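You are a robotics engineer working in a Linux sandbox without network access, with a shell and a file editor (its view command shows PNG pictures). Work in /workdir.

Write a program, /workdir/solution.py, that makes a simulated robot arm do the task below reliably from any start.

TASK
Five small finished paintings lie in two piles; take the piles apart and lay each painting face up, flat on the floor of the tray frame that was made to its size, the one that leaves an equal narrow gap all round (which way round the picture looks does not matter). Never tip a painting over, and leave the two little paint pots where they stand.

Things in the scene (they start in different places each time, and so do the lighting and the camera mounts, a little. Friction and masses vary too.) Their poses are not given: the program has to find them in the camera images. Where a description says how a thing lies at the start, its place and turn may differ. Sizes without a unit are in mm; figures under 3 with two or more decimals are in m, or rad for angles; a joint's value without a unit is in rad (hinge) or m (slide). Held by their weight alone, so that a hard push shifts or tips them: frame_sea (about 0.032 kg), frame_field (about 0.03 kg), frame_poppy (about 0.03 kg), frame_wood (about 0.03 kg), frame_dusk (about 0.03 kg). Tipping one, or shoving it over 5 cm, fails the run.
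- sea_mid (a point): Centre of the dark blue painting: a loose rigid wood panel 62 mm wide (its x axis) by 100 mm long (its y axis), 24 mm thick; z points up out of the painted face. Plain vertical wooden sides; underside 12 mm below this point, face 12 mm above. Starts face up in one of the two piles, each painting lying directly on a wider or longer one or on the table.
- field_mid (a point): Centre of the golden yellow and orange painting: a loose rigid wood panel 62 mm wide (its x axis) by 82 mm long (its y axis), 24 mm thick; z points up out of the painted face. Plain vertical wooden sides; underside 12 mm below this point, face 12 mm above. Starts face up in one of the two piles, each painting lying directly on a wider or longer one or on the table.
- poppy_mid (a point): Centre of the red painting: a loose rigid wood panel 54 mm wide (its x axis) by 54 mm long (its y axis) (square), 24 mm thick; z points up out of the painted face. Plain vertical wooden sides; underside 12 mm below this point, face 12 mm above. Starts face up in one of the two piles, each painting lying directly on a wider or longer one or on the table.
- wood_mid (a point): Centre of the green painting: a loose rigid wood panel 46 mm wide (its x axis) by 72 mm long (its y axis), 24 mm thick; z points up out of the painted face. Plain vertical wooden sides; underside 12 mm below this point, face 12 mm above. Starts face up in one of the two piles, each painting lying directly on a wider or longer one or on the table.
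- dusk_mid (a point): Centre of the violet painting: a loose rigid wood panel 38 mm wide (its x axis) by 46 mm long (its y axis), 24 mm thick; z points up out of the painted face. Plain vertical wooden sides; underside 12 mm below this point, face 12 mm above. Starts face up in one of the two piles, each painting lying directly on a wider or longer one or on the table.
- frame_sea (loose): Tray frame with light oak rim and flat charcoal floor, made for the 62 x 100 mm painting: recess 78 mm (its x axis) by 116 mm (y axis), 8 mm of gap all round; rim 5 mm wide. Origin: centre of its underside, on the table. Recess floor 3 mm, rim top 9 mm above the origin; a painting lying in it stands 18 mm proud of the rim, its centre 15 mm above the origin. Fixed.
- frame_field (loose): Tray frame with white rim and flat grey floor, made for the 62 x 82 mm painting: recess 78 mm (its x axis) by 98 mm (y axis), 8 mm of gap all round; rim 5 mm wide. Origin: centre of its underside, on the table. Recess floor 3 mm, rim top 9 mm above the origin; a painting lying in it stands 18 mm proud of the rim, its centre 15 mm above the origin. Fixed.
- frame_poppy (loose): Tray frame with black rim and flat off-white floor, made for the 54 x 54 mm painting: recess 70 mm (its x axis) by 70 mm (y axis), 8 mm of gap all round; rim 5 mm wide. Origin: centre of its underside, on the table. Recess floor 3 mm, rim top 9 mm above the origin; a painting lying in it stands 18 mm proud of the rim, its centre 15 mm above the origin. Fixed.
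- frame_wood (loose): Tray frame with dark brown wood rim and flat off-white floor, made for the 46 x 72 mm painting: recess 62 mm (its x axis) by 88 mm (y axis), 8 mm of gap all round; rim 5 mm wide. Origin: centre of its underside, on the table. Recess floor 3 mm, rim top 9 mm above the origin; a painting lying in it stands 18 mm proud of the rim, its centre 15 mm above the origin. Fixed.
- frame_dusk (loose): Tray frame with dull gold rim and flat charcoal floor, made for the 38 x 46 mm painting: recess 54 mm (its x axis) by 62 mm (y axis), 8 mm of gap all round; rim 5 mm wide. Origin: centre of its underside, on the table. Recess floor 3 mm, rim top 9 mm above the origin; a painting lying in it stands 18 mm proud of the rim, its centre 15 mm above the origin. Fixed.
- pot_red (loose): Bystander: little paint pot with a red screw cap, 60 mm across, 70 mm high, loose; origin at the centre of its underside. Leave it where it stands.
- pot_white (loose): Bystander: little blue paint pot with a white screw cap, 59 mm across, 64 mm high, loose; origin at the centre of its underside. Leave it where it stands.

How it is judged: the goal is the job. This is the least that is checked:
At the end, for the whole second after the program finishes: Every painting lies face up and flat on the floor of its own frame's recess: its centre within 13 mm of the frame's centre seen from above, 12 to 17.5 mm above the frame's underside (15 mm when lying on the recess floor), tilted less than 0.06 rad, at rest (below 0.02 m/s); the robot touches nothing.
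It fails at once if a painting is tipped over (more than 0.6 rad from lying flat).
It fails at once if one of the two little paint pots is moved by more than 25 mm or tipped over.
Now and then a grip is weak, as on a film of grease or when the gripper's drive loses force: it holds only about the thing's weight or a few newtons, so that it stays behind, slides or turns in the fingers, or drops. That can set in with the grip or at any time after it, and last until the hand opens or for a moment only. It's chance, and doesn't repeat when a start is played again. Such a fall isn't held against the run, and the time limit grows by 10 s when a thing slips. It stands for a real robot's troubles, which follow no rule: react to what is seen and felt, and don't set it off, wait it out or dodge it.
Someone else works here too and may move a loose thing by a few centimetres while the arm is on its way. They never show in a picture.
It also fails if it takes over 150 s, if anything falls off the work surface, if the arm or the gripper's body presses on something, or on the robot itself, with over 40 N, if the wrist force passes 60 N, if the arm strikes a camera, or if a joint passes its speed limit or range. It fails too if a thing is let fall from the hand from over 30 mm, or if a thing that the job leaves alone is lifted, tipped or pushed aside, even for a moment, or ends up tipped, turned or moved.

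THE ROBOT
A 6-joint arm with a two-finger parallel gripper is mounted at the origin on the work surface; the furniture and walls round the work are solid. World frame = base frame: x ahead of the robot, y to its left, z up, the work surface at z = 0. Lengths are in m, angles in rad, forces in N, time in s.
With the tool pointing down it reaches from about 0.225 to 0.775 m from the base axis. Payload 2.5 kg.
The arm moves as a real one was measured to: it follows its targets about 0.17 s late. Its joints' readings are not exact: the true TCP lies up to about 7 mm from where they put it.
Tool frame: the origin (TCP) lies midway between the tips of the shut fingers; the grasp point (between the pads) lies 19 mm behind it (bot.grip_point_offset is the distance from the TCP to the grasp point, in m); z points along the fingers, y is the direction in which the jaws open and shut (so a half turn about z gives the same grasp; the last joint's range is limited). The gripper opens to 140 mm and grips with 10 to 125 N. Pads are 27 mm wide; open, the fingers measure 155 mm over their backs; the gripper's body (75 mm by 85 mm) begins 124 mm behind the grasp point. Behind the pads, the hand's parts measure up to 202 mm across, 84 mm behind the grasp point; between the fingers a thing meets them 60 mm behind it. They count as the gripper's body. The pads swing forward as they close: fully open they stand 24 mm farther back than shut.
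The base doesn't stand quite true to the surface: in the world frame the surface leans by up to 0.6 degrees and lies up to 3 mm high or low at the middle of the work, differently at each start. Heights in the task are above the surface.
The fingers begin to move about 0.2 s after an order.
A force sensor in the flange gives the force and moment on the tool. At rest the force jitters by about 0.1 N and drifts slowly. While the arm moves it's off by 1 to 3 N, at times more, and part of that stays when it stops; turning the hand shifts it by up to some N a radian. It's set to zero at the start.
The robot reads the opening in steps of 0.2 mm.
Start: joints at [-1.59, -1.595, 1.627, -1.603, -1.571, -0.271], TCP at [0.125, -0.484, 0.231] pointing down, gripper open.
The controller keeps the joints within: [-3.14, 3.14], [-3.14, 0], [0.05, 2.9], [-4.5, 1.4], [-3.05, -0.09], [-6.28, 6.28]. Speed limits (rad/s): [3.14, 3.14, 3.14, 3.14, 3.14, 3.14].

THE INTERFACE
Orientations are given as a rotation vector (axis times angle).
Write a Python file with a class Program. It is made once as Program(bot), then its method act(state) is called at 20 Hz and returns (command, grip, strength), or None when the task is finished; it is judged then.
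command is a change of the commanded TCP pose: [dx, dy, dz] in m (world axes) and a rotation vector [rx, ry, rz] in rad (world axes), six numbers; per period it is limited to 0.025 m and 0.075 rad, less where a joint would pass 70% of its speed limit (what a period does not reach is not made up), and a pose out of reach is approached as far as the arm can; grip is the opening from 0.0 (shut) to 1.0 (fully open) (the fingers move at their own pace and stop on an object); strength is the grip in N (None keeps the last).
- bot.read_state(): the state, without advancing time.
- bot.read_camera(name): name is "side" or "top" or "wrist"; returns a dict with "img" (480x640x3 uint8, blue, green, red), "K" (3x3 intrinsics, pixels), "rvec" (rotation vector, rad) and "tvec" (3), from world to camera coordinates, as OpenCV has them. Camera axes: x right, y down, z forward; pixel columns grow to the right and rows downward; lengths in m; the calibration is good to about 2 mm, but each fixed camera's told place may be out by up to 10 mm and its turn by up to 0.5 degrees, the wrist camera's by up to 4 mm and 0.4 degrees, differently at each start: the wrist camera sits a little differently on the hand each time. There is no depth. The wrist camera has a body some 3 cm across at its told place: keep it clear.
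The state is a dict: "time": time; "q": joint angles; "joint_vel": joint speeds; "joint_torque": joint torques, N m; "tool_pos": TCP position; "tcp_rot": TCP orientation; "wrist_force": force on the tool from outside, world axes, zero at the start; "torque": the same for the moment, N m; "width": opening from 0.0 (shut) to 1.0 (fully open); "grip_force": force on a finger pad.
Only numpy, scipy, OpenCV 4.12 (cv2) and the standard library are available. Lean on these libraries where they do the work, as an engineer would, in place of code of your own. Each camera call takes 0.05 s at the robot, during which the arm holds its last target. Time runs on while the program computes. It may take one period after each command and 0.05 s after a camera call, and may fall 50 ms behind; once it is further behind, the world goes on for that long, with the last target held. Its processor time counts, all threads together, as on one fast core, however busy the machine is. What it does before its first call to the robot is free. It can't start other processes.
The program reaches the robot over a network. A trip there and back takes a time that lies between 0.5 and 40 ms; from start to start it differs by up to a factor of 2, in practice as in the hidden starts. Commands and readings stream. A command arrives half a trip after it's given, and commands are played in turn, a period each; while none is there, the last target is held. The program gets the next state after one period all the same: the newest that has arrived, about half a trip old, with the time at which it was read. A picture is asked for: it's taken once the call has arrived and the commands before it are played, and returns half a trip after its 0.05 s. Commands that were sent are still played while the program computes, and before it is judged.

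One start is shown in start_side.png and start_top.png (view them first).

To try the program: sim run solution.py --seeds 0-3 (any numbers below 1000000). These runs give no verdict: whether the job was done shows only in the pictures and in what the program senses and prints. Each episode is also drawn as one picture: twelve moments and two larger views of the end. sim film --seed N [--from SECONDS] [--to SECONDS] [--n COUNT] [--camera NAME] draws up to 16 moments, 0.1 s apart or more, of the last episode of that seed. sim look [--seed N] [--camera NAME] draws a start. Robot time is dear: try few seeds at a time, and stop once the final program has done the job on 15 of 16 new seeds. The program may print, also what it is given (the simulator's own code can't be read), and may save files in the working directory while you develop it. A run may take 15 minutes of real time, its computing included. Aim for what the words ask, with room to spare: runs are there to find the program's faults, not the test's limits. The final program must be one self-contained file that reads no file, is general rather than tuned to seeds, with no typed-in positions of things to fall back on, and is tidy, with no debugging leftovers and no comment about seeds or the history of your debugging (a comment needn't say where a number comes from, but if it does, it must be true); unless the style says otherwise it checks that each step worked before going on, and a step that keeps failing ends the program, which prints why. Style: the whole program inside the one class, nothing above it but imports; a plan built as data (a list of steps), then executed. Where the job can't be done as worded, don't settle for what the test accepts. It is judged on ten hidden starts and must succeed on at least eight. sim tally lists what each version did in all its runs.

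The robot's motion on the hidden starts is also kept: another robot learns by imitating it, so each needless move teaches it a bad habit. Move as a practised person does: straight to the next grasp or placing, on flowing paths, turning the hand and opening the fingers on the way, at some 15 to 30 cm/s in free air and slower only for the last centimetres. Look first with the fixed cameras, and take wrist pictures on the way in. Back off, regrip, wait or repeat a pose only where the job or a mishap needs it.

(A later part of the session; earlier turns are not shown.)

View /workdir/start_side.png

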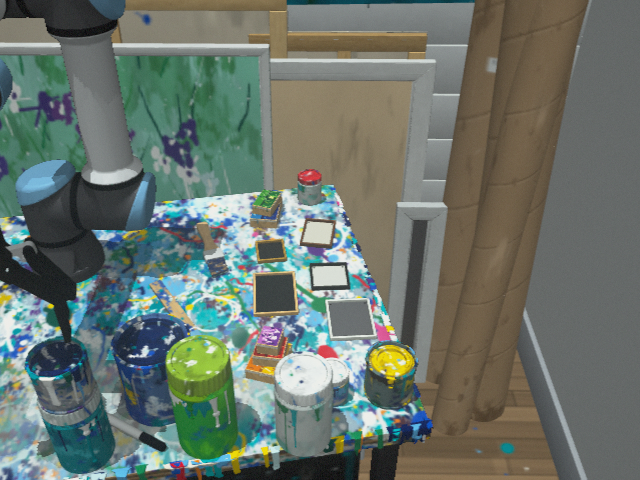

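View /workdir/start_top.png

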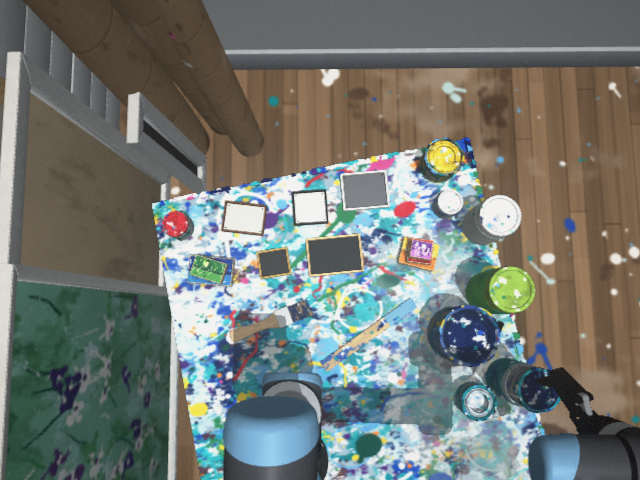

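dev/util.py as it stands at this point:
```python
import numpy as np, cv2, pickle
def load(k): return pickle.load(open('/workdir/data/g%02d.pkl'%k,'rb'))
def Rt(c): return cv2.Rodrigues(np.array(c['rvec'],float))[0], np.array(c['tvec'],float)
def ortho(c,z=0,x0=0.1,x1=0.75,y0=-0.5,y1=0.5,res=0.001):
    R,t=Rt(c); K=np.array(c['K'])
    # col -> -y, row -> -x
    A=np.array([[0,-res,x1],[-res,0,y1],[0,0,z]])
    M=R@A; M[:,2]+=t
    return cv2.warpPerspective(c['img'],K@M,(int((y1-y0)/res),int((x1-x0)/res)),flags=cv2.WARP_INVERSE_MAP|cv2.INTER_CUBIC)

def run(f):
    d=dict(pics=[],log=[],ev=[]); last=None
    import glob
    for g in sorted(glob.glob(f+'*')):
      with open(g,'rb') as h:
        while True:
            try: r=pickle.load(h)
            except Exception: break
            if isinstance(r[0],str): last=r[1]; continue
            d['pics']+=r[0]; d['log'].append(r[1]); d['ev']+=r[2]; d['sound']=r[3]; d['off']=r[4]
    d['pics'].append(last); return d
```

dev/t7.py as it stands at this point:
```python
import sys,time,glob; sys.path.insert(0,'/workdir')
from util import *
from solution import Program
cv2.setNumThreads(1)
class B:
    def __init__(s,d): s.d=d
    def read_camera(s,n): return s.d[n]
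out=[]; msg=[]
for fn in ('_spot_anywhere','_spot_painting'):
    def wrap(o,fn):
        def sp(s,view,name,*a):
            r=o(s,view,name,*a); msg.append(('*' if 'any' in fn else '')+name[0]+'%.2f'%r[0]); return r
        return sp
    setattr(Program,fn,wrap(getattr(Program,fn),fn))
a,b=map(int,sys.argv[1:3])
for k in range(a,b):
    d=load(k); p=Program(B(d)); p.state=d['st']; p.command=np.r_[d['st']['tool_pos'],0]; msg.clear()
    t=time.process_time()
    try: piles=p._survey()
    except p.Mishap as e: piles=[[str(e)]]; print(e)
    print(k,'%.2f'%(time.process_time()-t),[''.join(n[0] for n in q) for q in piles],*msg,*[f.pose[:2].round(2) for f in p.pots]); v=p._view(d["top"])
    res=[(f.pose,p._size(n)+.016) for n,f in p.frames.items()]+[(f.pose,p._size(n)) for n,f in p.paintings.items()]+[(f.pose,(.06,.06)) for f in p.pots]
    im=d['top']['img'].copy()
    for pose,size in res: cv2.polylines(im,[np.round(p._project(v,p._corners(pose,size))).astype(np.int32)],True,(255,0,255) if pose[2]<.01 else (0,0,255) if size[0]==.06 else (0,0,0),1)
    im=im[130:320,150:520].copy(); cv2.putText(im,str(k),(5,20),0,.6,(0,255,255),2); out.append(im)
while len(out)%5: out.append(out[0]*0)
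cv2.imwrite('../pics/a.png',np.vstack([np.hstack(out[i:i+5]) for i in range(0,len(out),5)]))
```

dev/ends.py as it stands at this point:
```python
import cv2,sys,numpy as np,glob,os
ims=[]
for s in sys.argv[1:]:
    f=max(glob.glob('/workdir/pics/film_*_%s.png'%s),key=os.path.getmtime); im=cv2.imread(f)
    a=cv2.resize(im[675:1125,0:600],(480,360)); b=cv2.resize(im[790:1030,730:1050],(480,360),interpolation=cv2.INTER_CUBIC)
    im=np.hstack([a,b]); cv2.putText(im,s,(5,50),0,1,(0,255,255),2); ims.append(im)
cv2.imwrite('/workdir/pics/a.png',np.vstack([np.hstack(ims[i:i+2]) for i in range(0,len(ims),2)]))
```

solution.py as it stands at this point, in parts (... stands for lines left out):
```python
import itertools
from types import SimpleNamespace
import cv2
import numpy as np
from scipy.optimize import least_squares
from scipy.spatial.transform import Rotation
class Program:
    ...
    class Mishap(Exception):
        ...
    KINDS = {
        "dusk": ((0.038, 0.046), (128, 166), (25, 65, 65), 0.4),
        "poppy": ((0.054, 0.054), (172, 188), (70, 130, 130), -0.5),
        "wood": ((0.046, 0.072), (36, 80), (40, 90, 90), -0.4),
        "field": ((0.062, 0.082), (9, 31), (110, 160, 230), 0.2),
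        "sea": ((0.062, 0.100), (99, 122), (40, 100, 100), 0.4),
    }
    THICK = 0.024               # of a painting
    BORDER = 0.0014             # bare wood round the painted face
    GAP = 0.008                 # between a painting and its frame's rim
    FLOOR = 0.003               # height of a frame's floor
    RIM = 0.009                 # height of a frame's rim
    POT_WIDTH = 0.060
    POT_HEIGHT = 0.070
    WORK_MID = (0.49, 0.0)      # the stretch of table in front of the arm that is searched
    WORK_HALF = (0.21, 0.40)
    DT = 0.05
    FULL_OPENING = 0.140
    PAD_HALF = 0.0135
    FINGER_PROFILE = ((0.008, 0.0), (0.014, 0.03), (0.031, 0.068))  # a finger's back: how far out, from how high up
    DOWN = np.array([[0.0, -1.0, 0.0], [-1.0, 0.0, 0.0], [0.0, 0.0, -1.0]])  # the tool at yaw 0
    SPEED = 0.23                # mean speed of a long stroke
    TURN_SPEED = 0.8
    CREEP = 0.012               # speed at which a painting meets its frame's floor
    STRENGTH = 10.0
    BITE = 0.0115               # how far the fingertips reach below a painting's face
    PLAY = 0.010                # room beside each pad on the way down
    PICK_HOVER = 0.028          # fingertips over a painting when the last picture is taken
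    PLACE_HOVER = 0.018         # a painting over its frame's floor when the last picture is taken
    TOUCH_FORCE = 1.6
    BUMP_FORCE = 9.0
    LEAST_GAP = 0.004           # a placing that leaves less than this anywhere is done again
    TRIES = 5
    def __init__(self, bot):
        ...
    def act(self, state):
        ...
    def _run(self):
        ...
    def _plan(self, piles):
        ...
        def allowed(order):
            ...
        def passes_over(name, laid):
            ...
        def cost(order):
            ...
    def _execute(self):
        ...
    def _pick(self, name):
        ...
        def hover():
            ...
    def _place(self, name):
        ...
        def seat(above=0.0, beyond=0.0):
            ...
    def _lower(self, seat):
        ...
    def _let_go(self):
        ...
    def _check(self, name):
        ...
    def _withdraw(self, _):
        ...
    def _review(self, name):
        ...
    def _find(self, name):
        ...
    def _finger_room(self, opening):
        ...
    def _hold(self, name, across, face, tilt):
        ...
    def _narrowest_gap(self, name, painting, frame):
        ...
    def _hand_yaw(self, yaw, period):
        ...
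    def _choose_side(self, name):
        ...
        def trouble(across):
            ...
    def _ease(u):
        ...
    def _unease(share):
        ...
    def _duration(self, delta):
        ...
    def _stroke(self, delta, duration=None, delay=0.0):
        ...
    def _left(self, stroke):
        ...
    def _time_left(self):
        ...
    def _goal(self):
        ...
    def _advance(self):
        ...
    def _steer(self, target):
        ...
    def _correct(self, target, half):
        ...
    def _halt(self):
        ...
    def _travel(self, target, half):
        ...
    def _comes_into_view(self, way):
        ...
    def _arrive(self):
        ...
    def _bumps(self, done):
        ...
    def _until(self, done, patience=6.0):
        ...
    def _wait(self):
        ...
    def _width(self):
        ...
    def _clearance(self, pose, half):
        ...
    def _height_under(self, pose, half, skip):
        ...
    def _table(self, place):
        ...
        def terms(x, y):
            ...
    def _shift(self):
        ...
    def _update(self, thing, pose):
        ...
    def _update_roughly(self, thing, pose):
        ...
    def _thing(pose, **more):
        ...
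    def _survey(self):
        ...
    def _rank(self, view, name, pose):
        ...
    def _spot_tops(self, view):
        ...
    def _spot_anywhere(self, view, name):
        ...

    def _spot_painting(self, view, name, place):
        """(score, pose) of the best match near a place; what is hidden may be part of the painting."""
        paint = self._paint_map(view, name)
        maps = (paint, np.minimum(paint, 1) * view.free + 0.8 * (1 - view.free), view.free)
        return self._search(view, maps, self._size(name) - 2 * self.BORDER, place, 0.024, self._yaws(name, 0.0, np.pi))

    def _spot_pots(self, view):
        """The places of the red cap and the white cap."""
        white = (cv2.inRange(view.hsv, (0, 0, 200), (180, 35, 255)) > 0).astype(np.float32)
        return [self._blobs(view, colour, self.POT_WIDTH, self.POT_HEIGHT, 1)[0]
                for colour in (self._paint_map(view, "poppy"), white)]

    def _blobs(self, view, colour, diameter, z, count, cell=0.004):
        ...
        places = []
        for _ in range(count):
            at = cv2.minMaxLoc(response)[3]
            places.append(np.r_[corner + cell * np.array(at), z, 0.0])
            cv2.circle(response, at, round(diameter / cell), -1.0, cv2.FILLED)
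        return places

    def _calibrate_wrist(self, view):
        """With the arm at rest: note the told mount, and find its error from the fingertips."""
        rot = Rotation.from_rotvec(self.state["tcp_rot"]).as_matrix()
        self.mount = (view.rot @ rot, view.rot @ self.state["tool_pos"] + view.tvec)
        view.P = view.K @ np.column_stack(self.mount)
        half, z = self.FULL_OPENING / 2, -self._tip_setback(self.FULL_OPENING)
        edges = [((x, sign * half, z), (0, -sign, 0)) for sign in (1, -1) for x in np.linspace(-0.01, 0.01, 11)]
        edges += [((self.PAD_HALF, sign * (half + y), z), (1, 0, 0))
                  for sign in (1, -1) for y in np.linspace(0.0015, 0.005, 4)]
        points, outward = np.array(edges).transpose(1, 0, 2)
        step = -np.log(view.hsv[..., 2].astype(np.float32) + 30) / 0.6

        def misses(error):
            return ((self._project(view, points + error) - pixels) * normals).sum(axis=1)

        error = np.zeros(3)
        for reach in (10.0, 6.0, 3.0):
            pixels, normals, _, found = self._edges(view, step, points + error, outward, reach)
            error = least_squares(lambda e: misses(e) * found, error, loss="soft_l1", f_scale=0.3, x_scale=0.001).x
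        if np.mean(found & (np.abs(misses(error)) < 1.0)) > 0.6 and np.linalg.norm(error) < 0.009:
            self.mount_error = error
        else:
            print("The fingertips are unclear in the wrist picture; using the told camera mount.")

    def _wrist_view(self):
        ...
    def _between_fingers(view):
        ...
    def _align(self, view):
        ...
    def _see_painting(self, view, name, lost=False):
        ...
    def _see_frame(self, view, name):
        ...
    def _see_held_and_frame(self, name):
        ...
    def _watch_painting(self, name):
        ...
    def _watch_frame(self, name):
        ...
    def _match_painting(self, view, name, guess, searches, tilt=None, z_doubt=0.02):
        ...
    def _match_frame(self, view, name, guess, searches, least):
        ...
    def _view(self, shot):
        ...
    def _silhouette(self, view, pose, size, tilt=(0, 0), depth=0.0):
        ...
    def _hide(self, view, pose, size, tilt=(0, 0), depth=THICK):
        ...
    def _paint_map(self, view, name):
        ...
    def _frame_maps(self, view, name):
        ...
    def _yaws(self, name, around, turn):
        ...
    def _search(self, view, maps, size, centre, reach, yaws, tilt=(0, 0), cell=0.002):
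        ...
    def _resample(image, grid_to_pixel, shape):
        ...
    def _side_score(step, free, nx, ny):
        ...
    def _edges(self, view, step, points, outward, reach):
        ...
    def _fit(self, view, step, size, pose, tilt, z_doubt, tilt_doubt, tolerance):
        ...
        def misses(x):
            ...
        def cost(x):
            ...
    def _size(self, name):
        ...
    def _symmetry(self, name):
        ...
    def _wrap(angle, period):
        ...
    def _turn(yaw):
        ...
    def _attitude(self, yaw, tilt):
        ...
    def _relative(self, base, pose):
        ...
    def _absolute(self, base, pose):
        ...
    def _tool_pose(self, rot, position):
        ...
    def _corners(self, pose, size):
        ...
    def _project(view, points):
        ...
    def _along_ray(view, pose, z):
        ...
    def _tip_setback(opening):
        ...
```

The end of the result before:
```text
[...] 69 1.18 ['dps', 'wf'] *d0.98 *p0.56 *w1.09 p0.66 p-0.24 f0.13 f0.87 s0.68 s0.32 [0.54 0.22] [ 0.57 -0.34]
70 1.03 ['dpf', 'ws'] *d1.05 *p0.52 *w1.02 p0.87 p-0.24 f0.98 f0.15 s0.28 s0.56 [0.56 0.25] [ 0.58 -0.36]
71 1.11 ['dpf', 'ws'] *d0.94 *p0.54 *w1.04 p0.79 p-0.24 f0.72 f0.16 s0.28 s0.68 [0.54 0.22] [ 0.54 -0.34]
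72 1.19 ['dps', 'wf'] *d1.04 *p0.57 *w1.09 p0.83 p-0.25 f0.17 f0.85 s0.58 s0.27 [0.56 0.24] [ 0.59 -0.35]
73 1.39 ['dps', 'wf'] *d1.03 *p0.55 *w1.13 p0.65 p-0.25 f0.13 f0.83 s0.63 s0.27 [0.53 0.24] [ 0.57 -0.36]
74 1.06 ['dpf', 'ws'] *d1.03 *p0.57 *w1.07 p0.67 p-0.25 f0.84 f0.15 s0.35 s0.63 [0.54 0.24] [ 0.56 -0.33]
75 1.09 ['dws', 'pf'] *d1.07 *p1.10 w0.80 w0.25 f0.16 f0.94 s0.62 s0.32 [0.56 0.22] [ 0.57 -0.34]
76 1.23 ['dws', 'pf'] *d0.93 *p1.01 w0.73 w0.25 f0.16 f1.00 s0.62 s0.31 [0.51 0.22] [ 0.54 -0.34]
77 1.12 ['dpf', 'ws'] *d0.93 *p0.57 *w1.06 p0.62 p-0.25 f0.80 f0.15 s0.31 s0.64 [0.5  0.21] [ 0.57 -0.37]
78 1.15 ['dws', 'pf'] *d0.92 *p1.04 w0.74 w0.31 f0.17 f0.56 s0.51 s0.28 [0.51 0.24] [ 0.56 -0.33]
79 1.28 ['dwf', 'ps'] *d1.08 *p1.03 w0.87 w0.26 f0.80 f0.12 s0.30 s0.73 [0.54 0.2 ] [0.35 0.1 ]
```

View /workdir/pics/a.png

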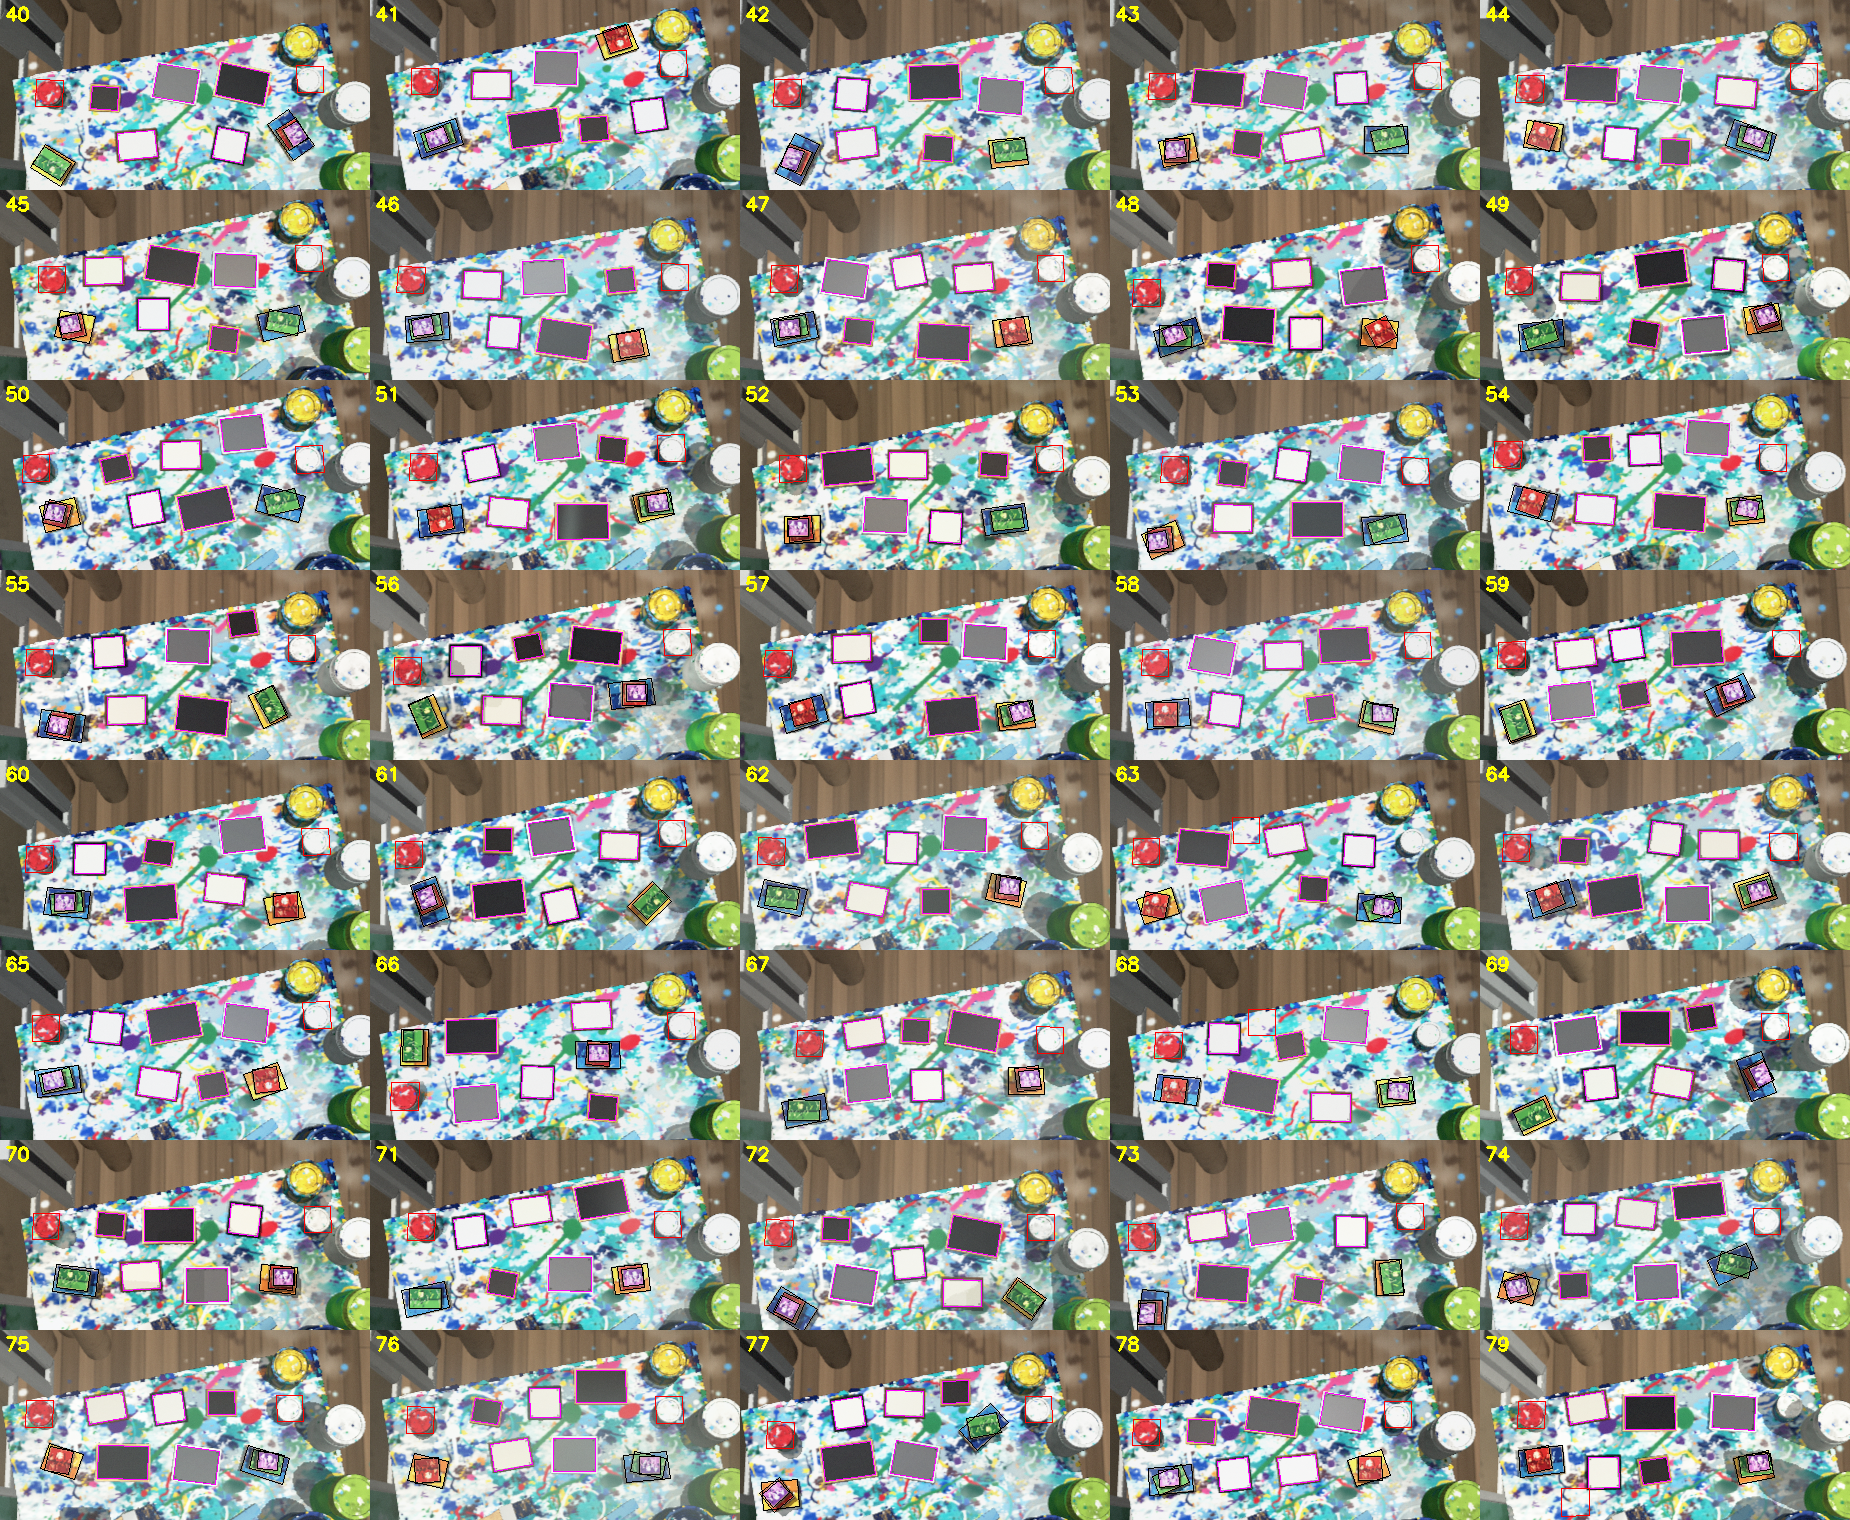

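```bash
cd /workdir/dev && grep -n "_blobs\|_patches" ../solution.py; cat > t10.py <<'E'
import sys,time,pickle,os; sys.path.insert(0,'/workdir')
from util import *
from solution import Program
cv2.setNumThreads(1)
class B:
    def __init__(s,d): s.d=d
    def read_camera(s,n): return s.d[n]
V=[]
for k in range(80):
    d=load(k); p=Program(B(d)); p.state=d['st']; p.command=np.r_[d['st']['tool_pos'],0]
    o=p._spot_pots
    p._spot_pots=lambda v:(V.append(v),o(v))[1]
    p._survey()
pickle.dump(V,open('../data/views.pk','wb'))
E
python3 t10.py; cat > t11.py <<'E'
import sys,time,pickle; sys.path.insert(0,'/workdir')
from util import *
from solution import Program
p=Program(None); V=pickle.load(open('../data/views.pk','rb'))
def spot(view,colour,z,R,cell=0.002):
    corner=np.subtract(p.WORK_MID,p.WORK_HALF)
    grid=np.array([[cell,0,corner[0]],[0,cell,corner[1]],[0,0,z],[0,0,1]])
    shape=tuple(round(2*h/cell) for h in p.WORK_HALF)
    col,L=(p._resample(i,view.P@grid,shape) for i in (np.minimum(colour,view.free),np.log(view.hsv[...,2].astype(np.float32)+8)))
    gx,gy=cv2.Sobel(L,-1,1,0)/8,cv2.Sobel(L,-1,0,1)/8
    n=gx*gx+gy*gy+0.03**2
    y,x=np.mgrid[-18:19,-18:19]*cell; r=np.hypot(x,y); a=2*np.arctan2(y,x)
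    ring=np.abs(r-R)<0.003; disc=r<R-0.004
    rnd=(cv2.filter2D((gx*gx-gy*gy)/n,-1,ring*np.cos(a))+cv2.filter2D(2*gx*gy/n,-1,ring*np.sin(a)))/ring.sum()
    resp=rnd.clip(0)*cv2.filter2D(col,-1,disc/disc.sum())
    _,t,_,at=cv2.minMaxLoc(resp); cv2.circle(resp,at,15,0,-1); _,t2,_,at2=cv2.minMaxLoc(resp)
    return (corner+cell*np.array(at)).round(3),t,t2,(corner+cell*np.array(at2)).round(2)
for R in (0.027,0.029,0.031):
  W=[];Rd=[]
  for k,v in enumerate(V):
    white=(cv2.inRange(v.hsv,(0,0,60),(180,35,255))>0).astype(np.float32)
    w=spot(v,white,0.064,R); r=spot(v,p._paint_map(v,'poppy'),0.07,R); W.append(w[1:3]); Rd.append(r[1:3])
    if w[1]<1.6*w[2] or w[0][1]>-.3 or r[1]<1.6*r[2] or r[0][1]<.17: print(k,w,r)
  print(R,np.min(W,0),np.median(W,0),np.max(W,0),np.min(Rd,0),np.median(Rd,0),np.max(Rd,0))
E
python3 t11.py
```

```text
602:        return [self._blobs(view, colour, self.POT_WIDTH, self.POT_HEIGHT, 1)[0]
605:    def _blobs(self, view, colour, diameter, z, count, cell=0.004):
24 (array([ 0.564, -0.38 ]), 0.4175383405006414, 0.2981119558637774, array([0.31, 0.21])) (array([0.518, 0.212]), 0.4090009221452309, 0.05163605685035318, array([0.53, 0.24]))
0.027 [0.41753834 0.19490685] [0.57819114 0.26344273] [0.75264064 0.35224651] [0.23604428 0.03227486] [0.42279686 0.07210057] [0.49317706 0.17414294]
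17 (array([ 0.582, -0.344]), 0.44649827005876414, 0.296185907706896, array([0.5 , 0.25])) (array([0.56 , 0.236]), 0.4301307204069577, 0.06582918870247939, array([ 0.57, -0.23]))
24 (array([ 0.564, -0.382]), 0.3993839607190453, 0.28025105680807005, array([0.32, 0.21])) (array([0.518, 0.21 ]), 0.44571768263779177, 0.07305478855488948, array([0.53, 0.24]))
59 (array([ 0.552, -0.372]), 0.477438424352887, 0.31665573039812583, array([ 0.5 , -0.03])) (array([0.54 , 0.238]), 0.39719602942642995, 0.10029125205572681, array([ 0.53, -0.25]))
68 (array([ 0.578, -0.362]), 0.4069230786471093, 0.25570413897945427, array([ 0.51, -0.4 ])) (array([0.552, 0.222]), 0.40676625740014943, 0.06985269218551882, array([ 0.56, -0.25]))
0.029 [0.39000456 0.18548042] [0.54035515 0.24517991] [0.80675506 0.32808385] [0.26157278 0.03153653] [0.41349645 0.06709919] [0.58204423 0.14982884]
6 (array([ 0.584, -0.374]), 0.40550035829149106, 0.2549611425222338, array([0.34, 0.23])) (array([0.548, 0.224]), 0.34857744343105423, 0.071028902455771, array([0.57, 0.24]))
16 (array([ 0.566, -0.368]), 0.3870813790453115, 0.26945155132308235, array([0.48, 0.1 ])) (array([0.52 , 0.242]), 0.320145974049644, 0.08299190846846044, array([ 0.52, -0.25]))
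21 (array([ 0.564, -0.388]), 0.369552748156629, 0.23807250765660878, array([ 0.37, -0.36])) (array([0.548, 0.202]), 0.3647239795758943, 0.04311105189588886, array([0.54, 0.24]))
24 (array([ 0.566, -0.386]), 0.3632611905129579, 0.2372245175188092, array([ 0.45, -0.08])) (array([0.518, 0.208]), 0.37927454419030937, 0.07929387420067217, array([0.53, 0.24]))
35 (array([ 0.572, -0.358]), 0.3614397426844269, 0.2545795999322698, array([0.51, 0.11])) (array([0.57 , 0.224]), 0.37469168880560183, 0.08821806095033773, array([0.57, 0.19]))
62 (array([ 0.568, -0.362]), 0.36601719402905086, 0.2296221883282799, array([0.29, 0.19])) (array([0.524, 0.23 ]), 0.5365321634586118, 0.053521781929083745, array([ 0.54, -0.28]))
72 (array([ 0.59, -0.35]), 0.4367588408546762, 0.31649010036090075, array([0.51, 0.23])) (array([0.55 , 0.234]), 0.32013862632213985, 0.06584543871259874, array([0.56, 0.26]))
73 (array([ 0.572, -0.36 ]), 0.44203672967257396, 0.2898400727751583, array([0.28, 0.22])) (array([0.524, 0.232]), 0.38197672405049166, 0.0769614952222355, array([0.54, 0.27]))
75 (array([ 0.574, -0.338]), 0.526547208129289, 0.3318960536047598, array([0.6 , 0.01])) (array([0.558, 0.224]), 0.3577052695444601, 0.08956732968546491, array([ 0.55, -0.24]))
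0.031 [0.36143974 0.1831832 ] [0.44281026 0.23617542] [0.66900863 0.33189605] [0.21072673 0.02772261] [0.36098788 0.07178159] [0.53653216 0.14258966]
```

```bash
cd /workdir && python3 - <<'E'
s=open('solution.py').read()
a=s.index("    def _spot_pots("); b=s.index("    def _calibrate_wrist(")
s=s[:a]+'''    def _spot_pots(self, view, cell=0.002):
        """The places of the red cap and the white cap: discs of that colour with a round edge."""
        corner = np.subtract(self.WORK_MID, self.WORK_HALF)
        grid = np.array([[cell, 0, corner[0]], [0, cell, corner[1]], [0, 0, self.POT_HEIGHT], [0, 0, 1]])
        shape = tuple(round(2 * half / cell) for half in self.WORK_HALF)
        light = self._resample(np.log(view.hsv[..., 2] + np.float32(8)), view.P @ grid, shape)
        gx, gy = cv2.Sobel(light, -1, 1, 0, scale=1 / 8), cv2.Sobel(light, -1, 0, 1, scale=1 / 8)
        power = gx ** 2 + gy ** 2 + 0.03 ** 2
        y, x = np.mgrid[-18:19, -18:19] * cell
        inward, twice = self.POT_WIDTH / 2 - np.hypot(x, y), 2 * np.arctan2(y, x)
        edge, disc = np.abs(inward - 0.002) < 0.003, inward > 0.006
        # How nearly the gradients on a circle point along its radii, inward or outward.
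        roundness = (cv2.filter2D((gx ** 2 - gy ** 2) / power, -1, edge * np.cos(twice))
                     + cv2.filter2D(2 * gx * gy / power, -1, edge * np.sin(twice)))
        white = (cv2.inRange(view.hsv, (0, 0, 60), (180, 35, 255)) > 0).astype(np.float32)
        places = []
        for colour in (self._paint_map(view, "poppy"), white):
            fill = cv2.filter2D(self._resample(colour * view.free, view.P @ grid, shape), -1, disc / disc.sum())
            places.append(np.r_[corner + cell * np.array(cv2.minMaxLoc(roundness * fill)[3]), self.POT_HEIGHT, 0.0])
        return places

'''+s[b:]
open('solution.py','w').write(s)
E
awk 'length>120' solution.py; cd dev; python3 t7.py 40 80 | awk '{print $1,$2,$(NF-4),$(NF-3),$(NF-2),$(NF-1),$NF}' | paste - - ; cp ../pics/a.png ../pics/b.png; python3 t7.py 0 40 >/dev/null
```

View /workdir/pics/a.png

```text
40 1.84 [0.54 0.23] [ 0.58 -0.35]	41 1.18 [0.55 0.22] [ 0.58 -0.34]
42 1.70 [0.55 0.24] [ 0.58 -0.36]	43 1.46 [0.55 0.23] [ 0.57 -0.37]
44 1.65 [0.53 0.22] [ 0.56 -0.38]	45 1.29 [0.53 0.22] [ 0.57 -0.36]
46 1.14 [0.55 0.22] [ 0.57 -0.36]	47 1.82 [0.55 0.23] [ 0.57 -0.36]
48 1.69 [0.52 0.26] [ 0.59 -0.36]	49 1.67 [0.56 0.23] [ 0.58 -0.35]
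50 1.46 [0.55 0.26] [ 0.55 -0.34]	51 1.17 [0.53 0.21] [ 0.56 -0.34]
52 1.29 [0.57 0.21] [ 0.57 -0.37]	53 1.04 0.2 ] [ 0.54 -0.34]
54 1.44 [0.55 0.25] [ 0.55 -0.34]	55 1.40 [0.52 0.24] [ 0.56 -0.35]
56 1.56 [0.52 0.23] [ 0.58 -0.38]	57 1.27 [0.52 0.26] [ 0.57 -0.33]
58 1.14 [0.54 0.22] [ 0.58 -0.37]	59 1.16 [0.54 0.24] [ 0.55 -0.37]
60 1.20 [0.54 0.26] [ 0.57 -0.36]	61 1.37 [0.55 0.23] [ 0.58 -0.37]
62 1.21 [0.52 0.23] [ 0.57 -0.36]	63 1.08 [0.55 0.22] [ 0.56 -0.38]
64 1.12 [0.54 0.25] [ 0.55 -0.34]	65 1.40 [0.56 0.23] [ 0.57 -0.36]
66 1.31 [0.41 0.24] [ 0.57 -0.37]	67 1.26 [0.53 0.18] [ 0.54 -0.37]
68 1.23 [0.54 0.22] [ 0.58 -0.36]	69 1.57 [0.55 0.23] [ 0.56 -0.34]
70 1.35 [0.56 0.25] [ 0.57 -0.36]	71 1.47 [0.54 0.22] [ 0.54 -0.34]
72 1.52 [0.56 0.24] [ 0.59 -0.35]	73 1.39 [0.53 0.24] [ 0.57 -0.36]
74 1.33 [0.54 0.24] [ 0.56 -0.33]	75 1.34 [0.56 0.22] [ 0.57 -0.34]
76 1.47 [0.51 0.22] [ 0.54 -0.33]	77 1.30 [0.5 0.21] [ 0.57 -0.36]
78 1.61 [0.51 0.24] [ 0.56 -0.33]	79 1.38 [0.54 0.21] [ 0.56 -0.37]
```

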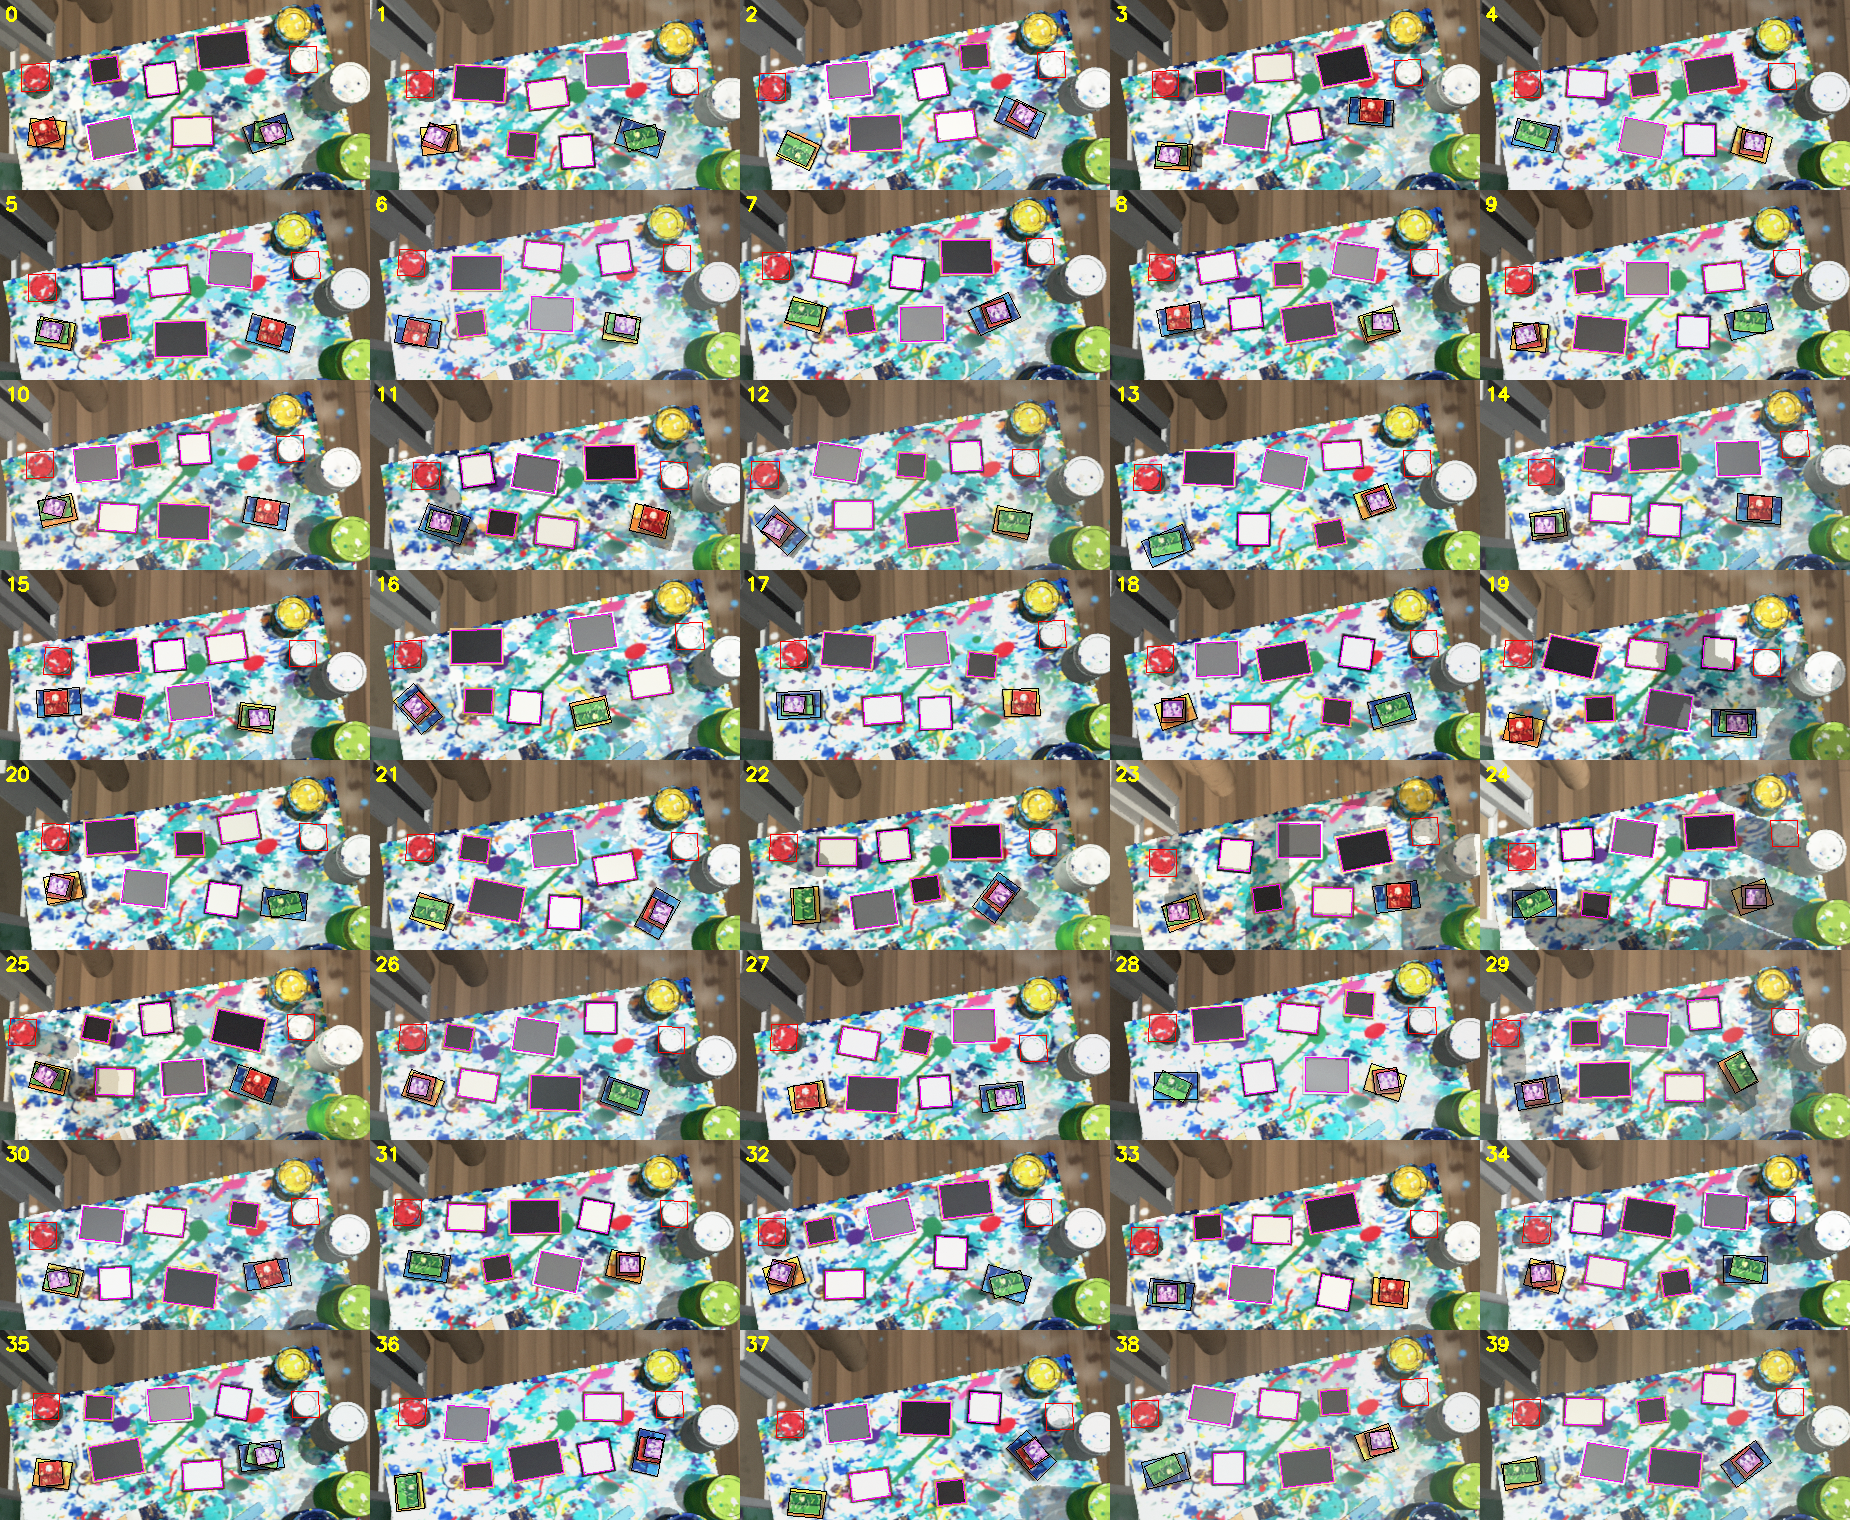

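```bash
cd /workdir && sim run solution.py --seeds 20,37,62,33 && python3 dev/ends.py 20 37 62 33
```

View /workdir/pics/a.png

```text
seed 20: ran (36.63 s, 2.08 s of it while the program computed)
  peaks (forces smoothed over 0.04 s; joint_speed as a share of its limit): {'wrist_N': 17.28, 'joint_speed': 0.33}; upsets: ['frame_sea was moved 26 mm at 3.5 s']
  printed:
    Piles, from the top: [['dusk', 'poppy', 'field'], ['wood', 'sea']] Order: ['dusk', 'wood', 'poppy', 'sea', 'field']
    8.7 s: dusk is in its frame, narrowest gap 7.3 mm.
    14.4 s: wood is in its frame, narrowest gap 7.4 mm.
    20.1 s: poppy is in its frame, narrowest gap 7.3 mm.
    25.9 s: sea is in its frame, narrowest gap 7.7 mm.
    28.8 s: place field: the painting slipped out of the fingers; trying again.
    34.3 s: field is in its frame, narrowest gap 7.8 mm.
    All five paintings lie in their frames.
seed 37: ran (32.44 s, 1.97 s of it while the program computed)
  peaks (forces smoothed over 0.04 s; joint_speed as a share of its limit): {'wrist_N': 18.53, 'joint_speed': 0.53}
  printed:
    Piles, from the top: [['dusk', 'poppy', 'sea'], ['wood', 'field']] Order: ['dusk', 'wood', 'field', 'poppy', 'sea']
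    9.1 s: dusk is in its frame, narrowest gap 7.4 mm.
    14.1 s: wood is in its frame, narrowest gap 7.7 mm.
    19.6 s: field is in its frame, narrowest gap 5.7 mm.
    24.8 s: poppy is in its frame, narrowest gap 7.5 mm.
    30.1 s: sea is in its frame, narrowest gap 7.9 mm.
    All five paintings lie in their frames.
seed 62: ran (33.95 s, 1.72 s of it while the program computed)
  peaks (forces smoothed over 0.04 s; joint_speed as a share of its limit): {'wrist_N': 24.93, 'joint_speed': 0.49}; upsets: ['frame_sea was moved 25 mm at 10.7 s']
  printed:
    Piles, from the top: [['dusk', 'poppy', 'sea'], ['wood', 'field']] Order: ['dusk', 'poppy', 'wood', 'sea', 'field']
    7.8 s: dusk is in its frame, narrowest gap 7.6 mm.
    12.3 s: poppy is in its frame, narrowest gap 7.8 mm.
    19.3 s: wood is in its frame, narrowest gap 7.9 mm.
    24.4 s: sea is in its frame, narrowest gap 7.3 mm.
    31.6 s: field is in its frame, narrowest gap 7.1 mm.
    All five paintings lie in their frames.
seed 33: ran (32.62 s, 2.04 s of it while the program computed)
  peaks (forces smoothed over 0.04 s; joint_speed as a share of its limit): {'wrist_N': 24.35, 'joint_speed': 0.48}; upsets: ['frame_sea was moved 18 mm at 6.4 s']
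  printed:
    Piles, from the top: [['dusk', 'poppy', 'sea'], ['wood', 'field']] Order: ['dusk', 'poppy', 'sea', 'wood', 'field']
    8.5 s: dusk is in its frame, narrowest gap 7.6 mm.
    13.7 s: poppy is in its frame, narrowest gap 7.7 mm.
    19.7 s: sea is in its frame, narrowest gap 7.5 mm.
    25.2 s: wood is in its frame, narrowest gap 7.8 mm.
    30.2 s: field is in its frame, narrowest gap 6.4 mm.
    All five paintings lie in their frames.
seed 20 drawn, picture: /workdir/pics/film_114_20.png
seed 33 drawn, picture: /workdir/pics/film_114_33.png
seed 37 drawn, picture: /workdir/pics/film_114_37.png
seed 62 drawn, picture: /workdir/pics/film_114_62.png
4 run
```

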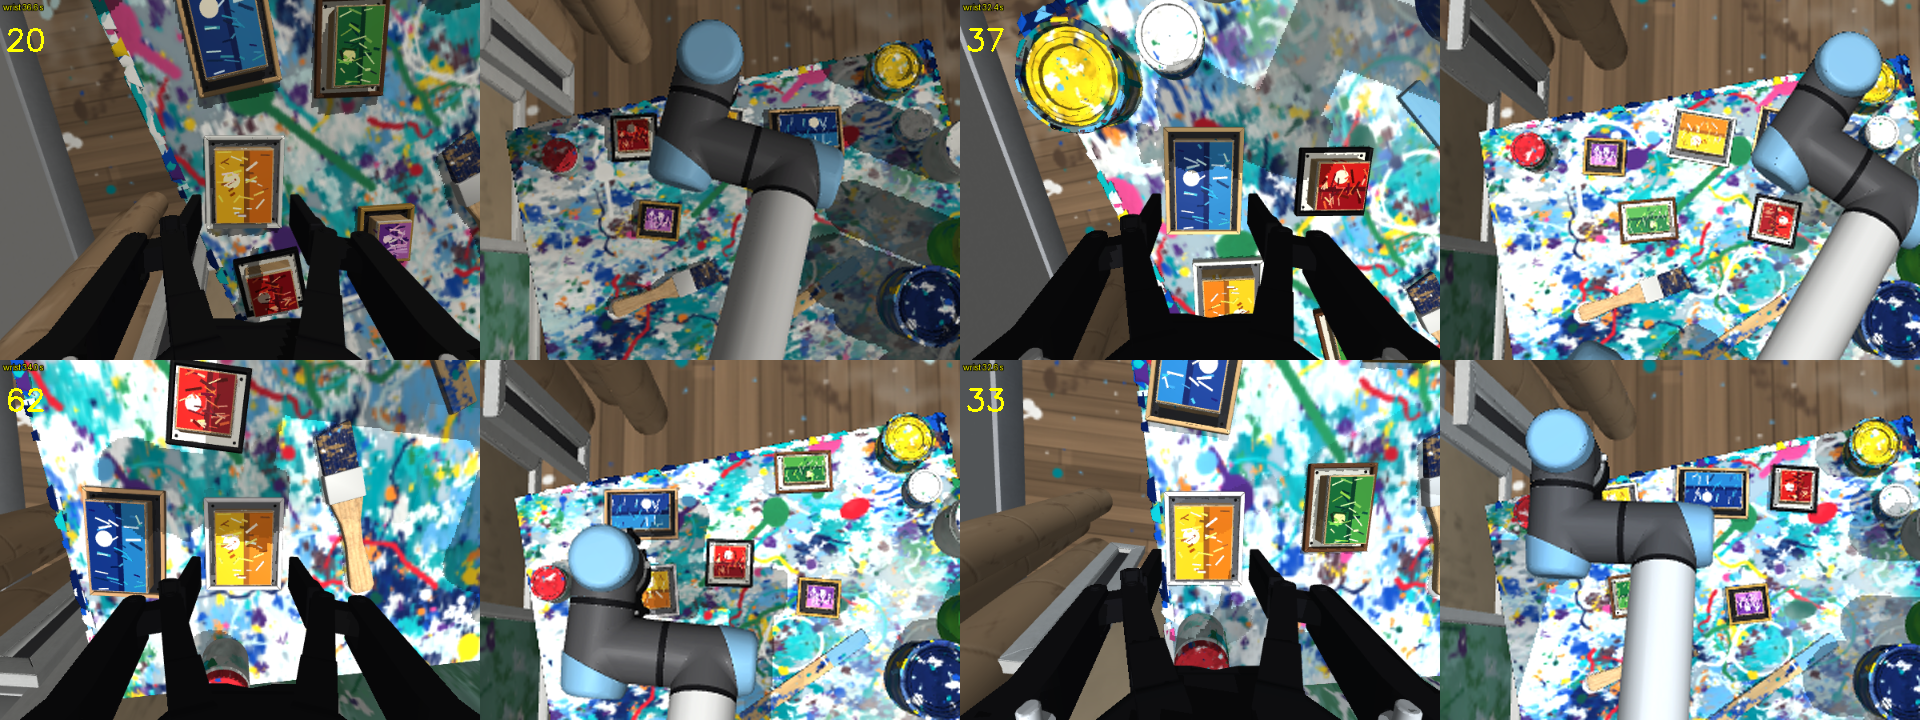

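```bash
cd /workdir && sim film --seed 20 --from 27.4 --to 30.4 --n 16 --camera wrist; sim look --seed 36 --camera top; sim look --seed 38 --camera top; sim tally
```

```text
picture: /workdir/pics/part_4_20.png
picture: /workdir/pics/look_6.png
picture: /workdir/pics/look_7.png
version 1, dev/grab.py: 80 runs, on seeds 0-11,20-75,100-111; peak wrist force 0 N, highest fall 0 mm, largest shift of a thing to be left alone 0 mm
version 2, dev/fly.py: 3 runs, on seeds 0-2; peak wrist force 2 N, highest fall 0 mm, largest shift of a thing to be left alone 0 mm
version 3, dev/logged.py: 2 runs, on seeds 0-1; peak wrist force 68 N, highest fall 23 mm, largest shift of a thing to be left alone 0 mm
version 4, dev/logged.py: 1 runs, on seeds 0; peak wrist force 66 N, highest fall 0 mm, largest shift of a thing to be left alone 0 mm
version 5, dev/logged.py: 2 runs, on seeds 0-1; peak wrist force 38 N, highest fall 0 mm, largest shift of a thing to be left alone 0 mm
version 6, dev/logged.py: 4 runs, on seeds 0,2-4; peak wrist force 24 N, highest fall 0 mm, largest shift of a thing to be left alone 0 mm
version 7, dev/staged.py: 2 runs, on seeds 5-6; peak wrist force 18 N, highest fall 6 mm, largest shift of a thing to be left alone 0 mm
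version 8, dev/staged.py: 2 runs, on seeds 7-8; peak wrist force 25 N, highest fall 6 mm, largest shift of a thing to be left alone 0 mm
version 9, dev/staged.py: 2 runs, on seeds 7,9; peak wrist force 25 N, highest fall 5 mm, largest shift of a thing to be left alone 0 mm
version 10, solution.py: 4 runs, on seeds 100-103; peak wrist force 25 N, highest fall 0 mm, largest shift of a thing to be left alone 0 mm
version 11, solution.py: 8 runs, on seeds 104-111; peak wrist force 33 N, highest fall 0 mm, largest shift of a thing to be left alone 0 mm
version 12, solution.py as it stands: 4 runs, on seeds 20,33,37,62; peak wrist force 25 N, highest fall 0 mm, largest shift of a thing to be left alone 0 mm
```

View /workdir/pics/part_4_20.png

View /workdir/pics/look_7.png

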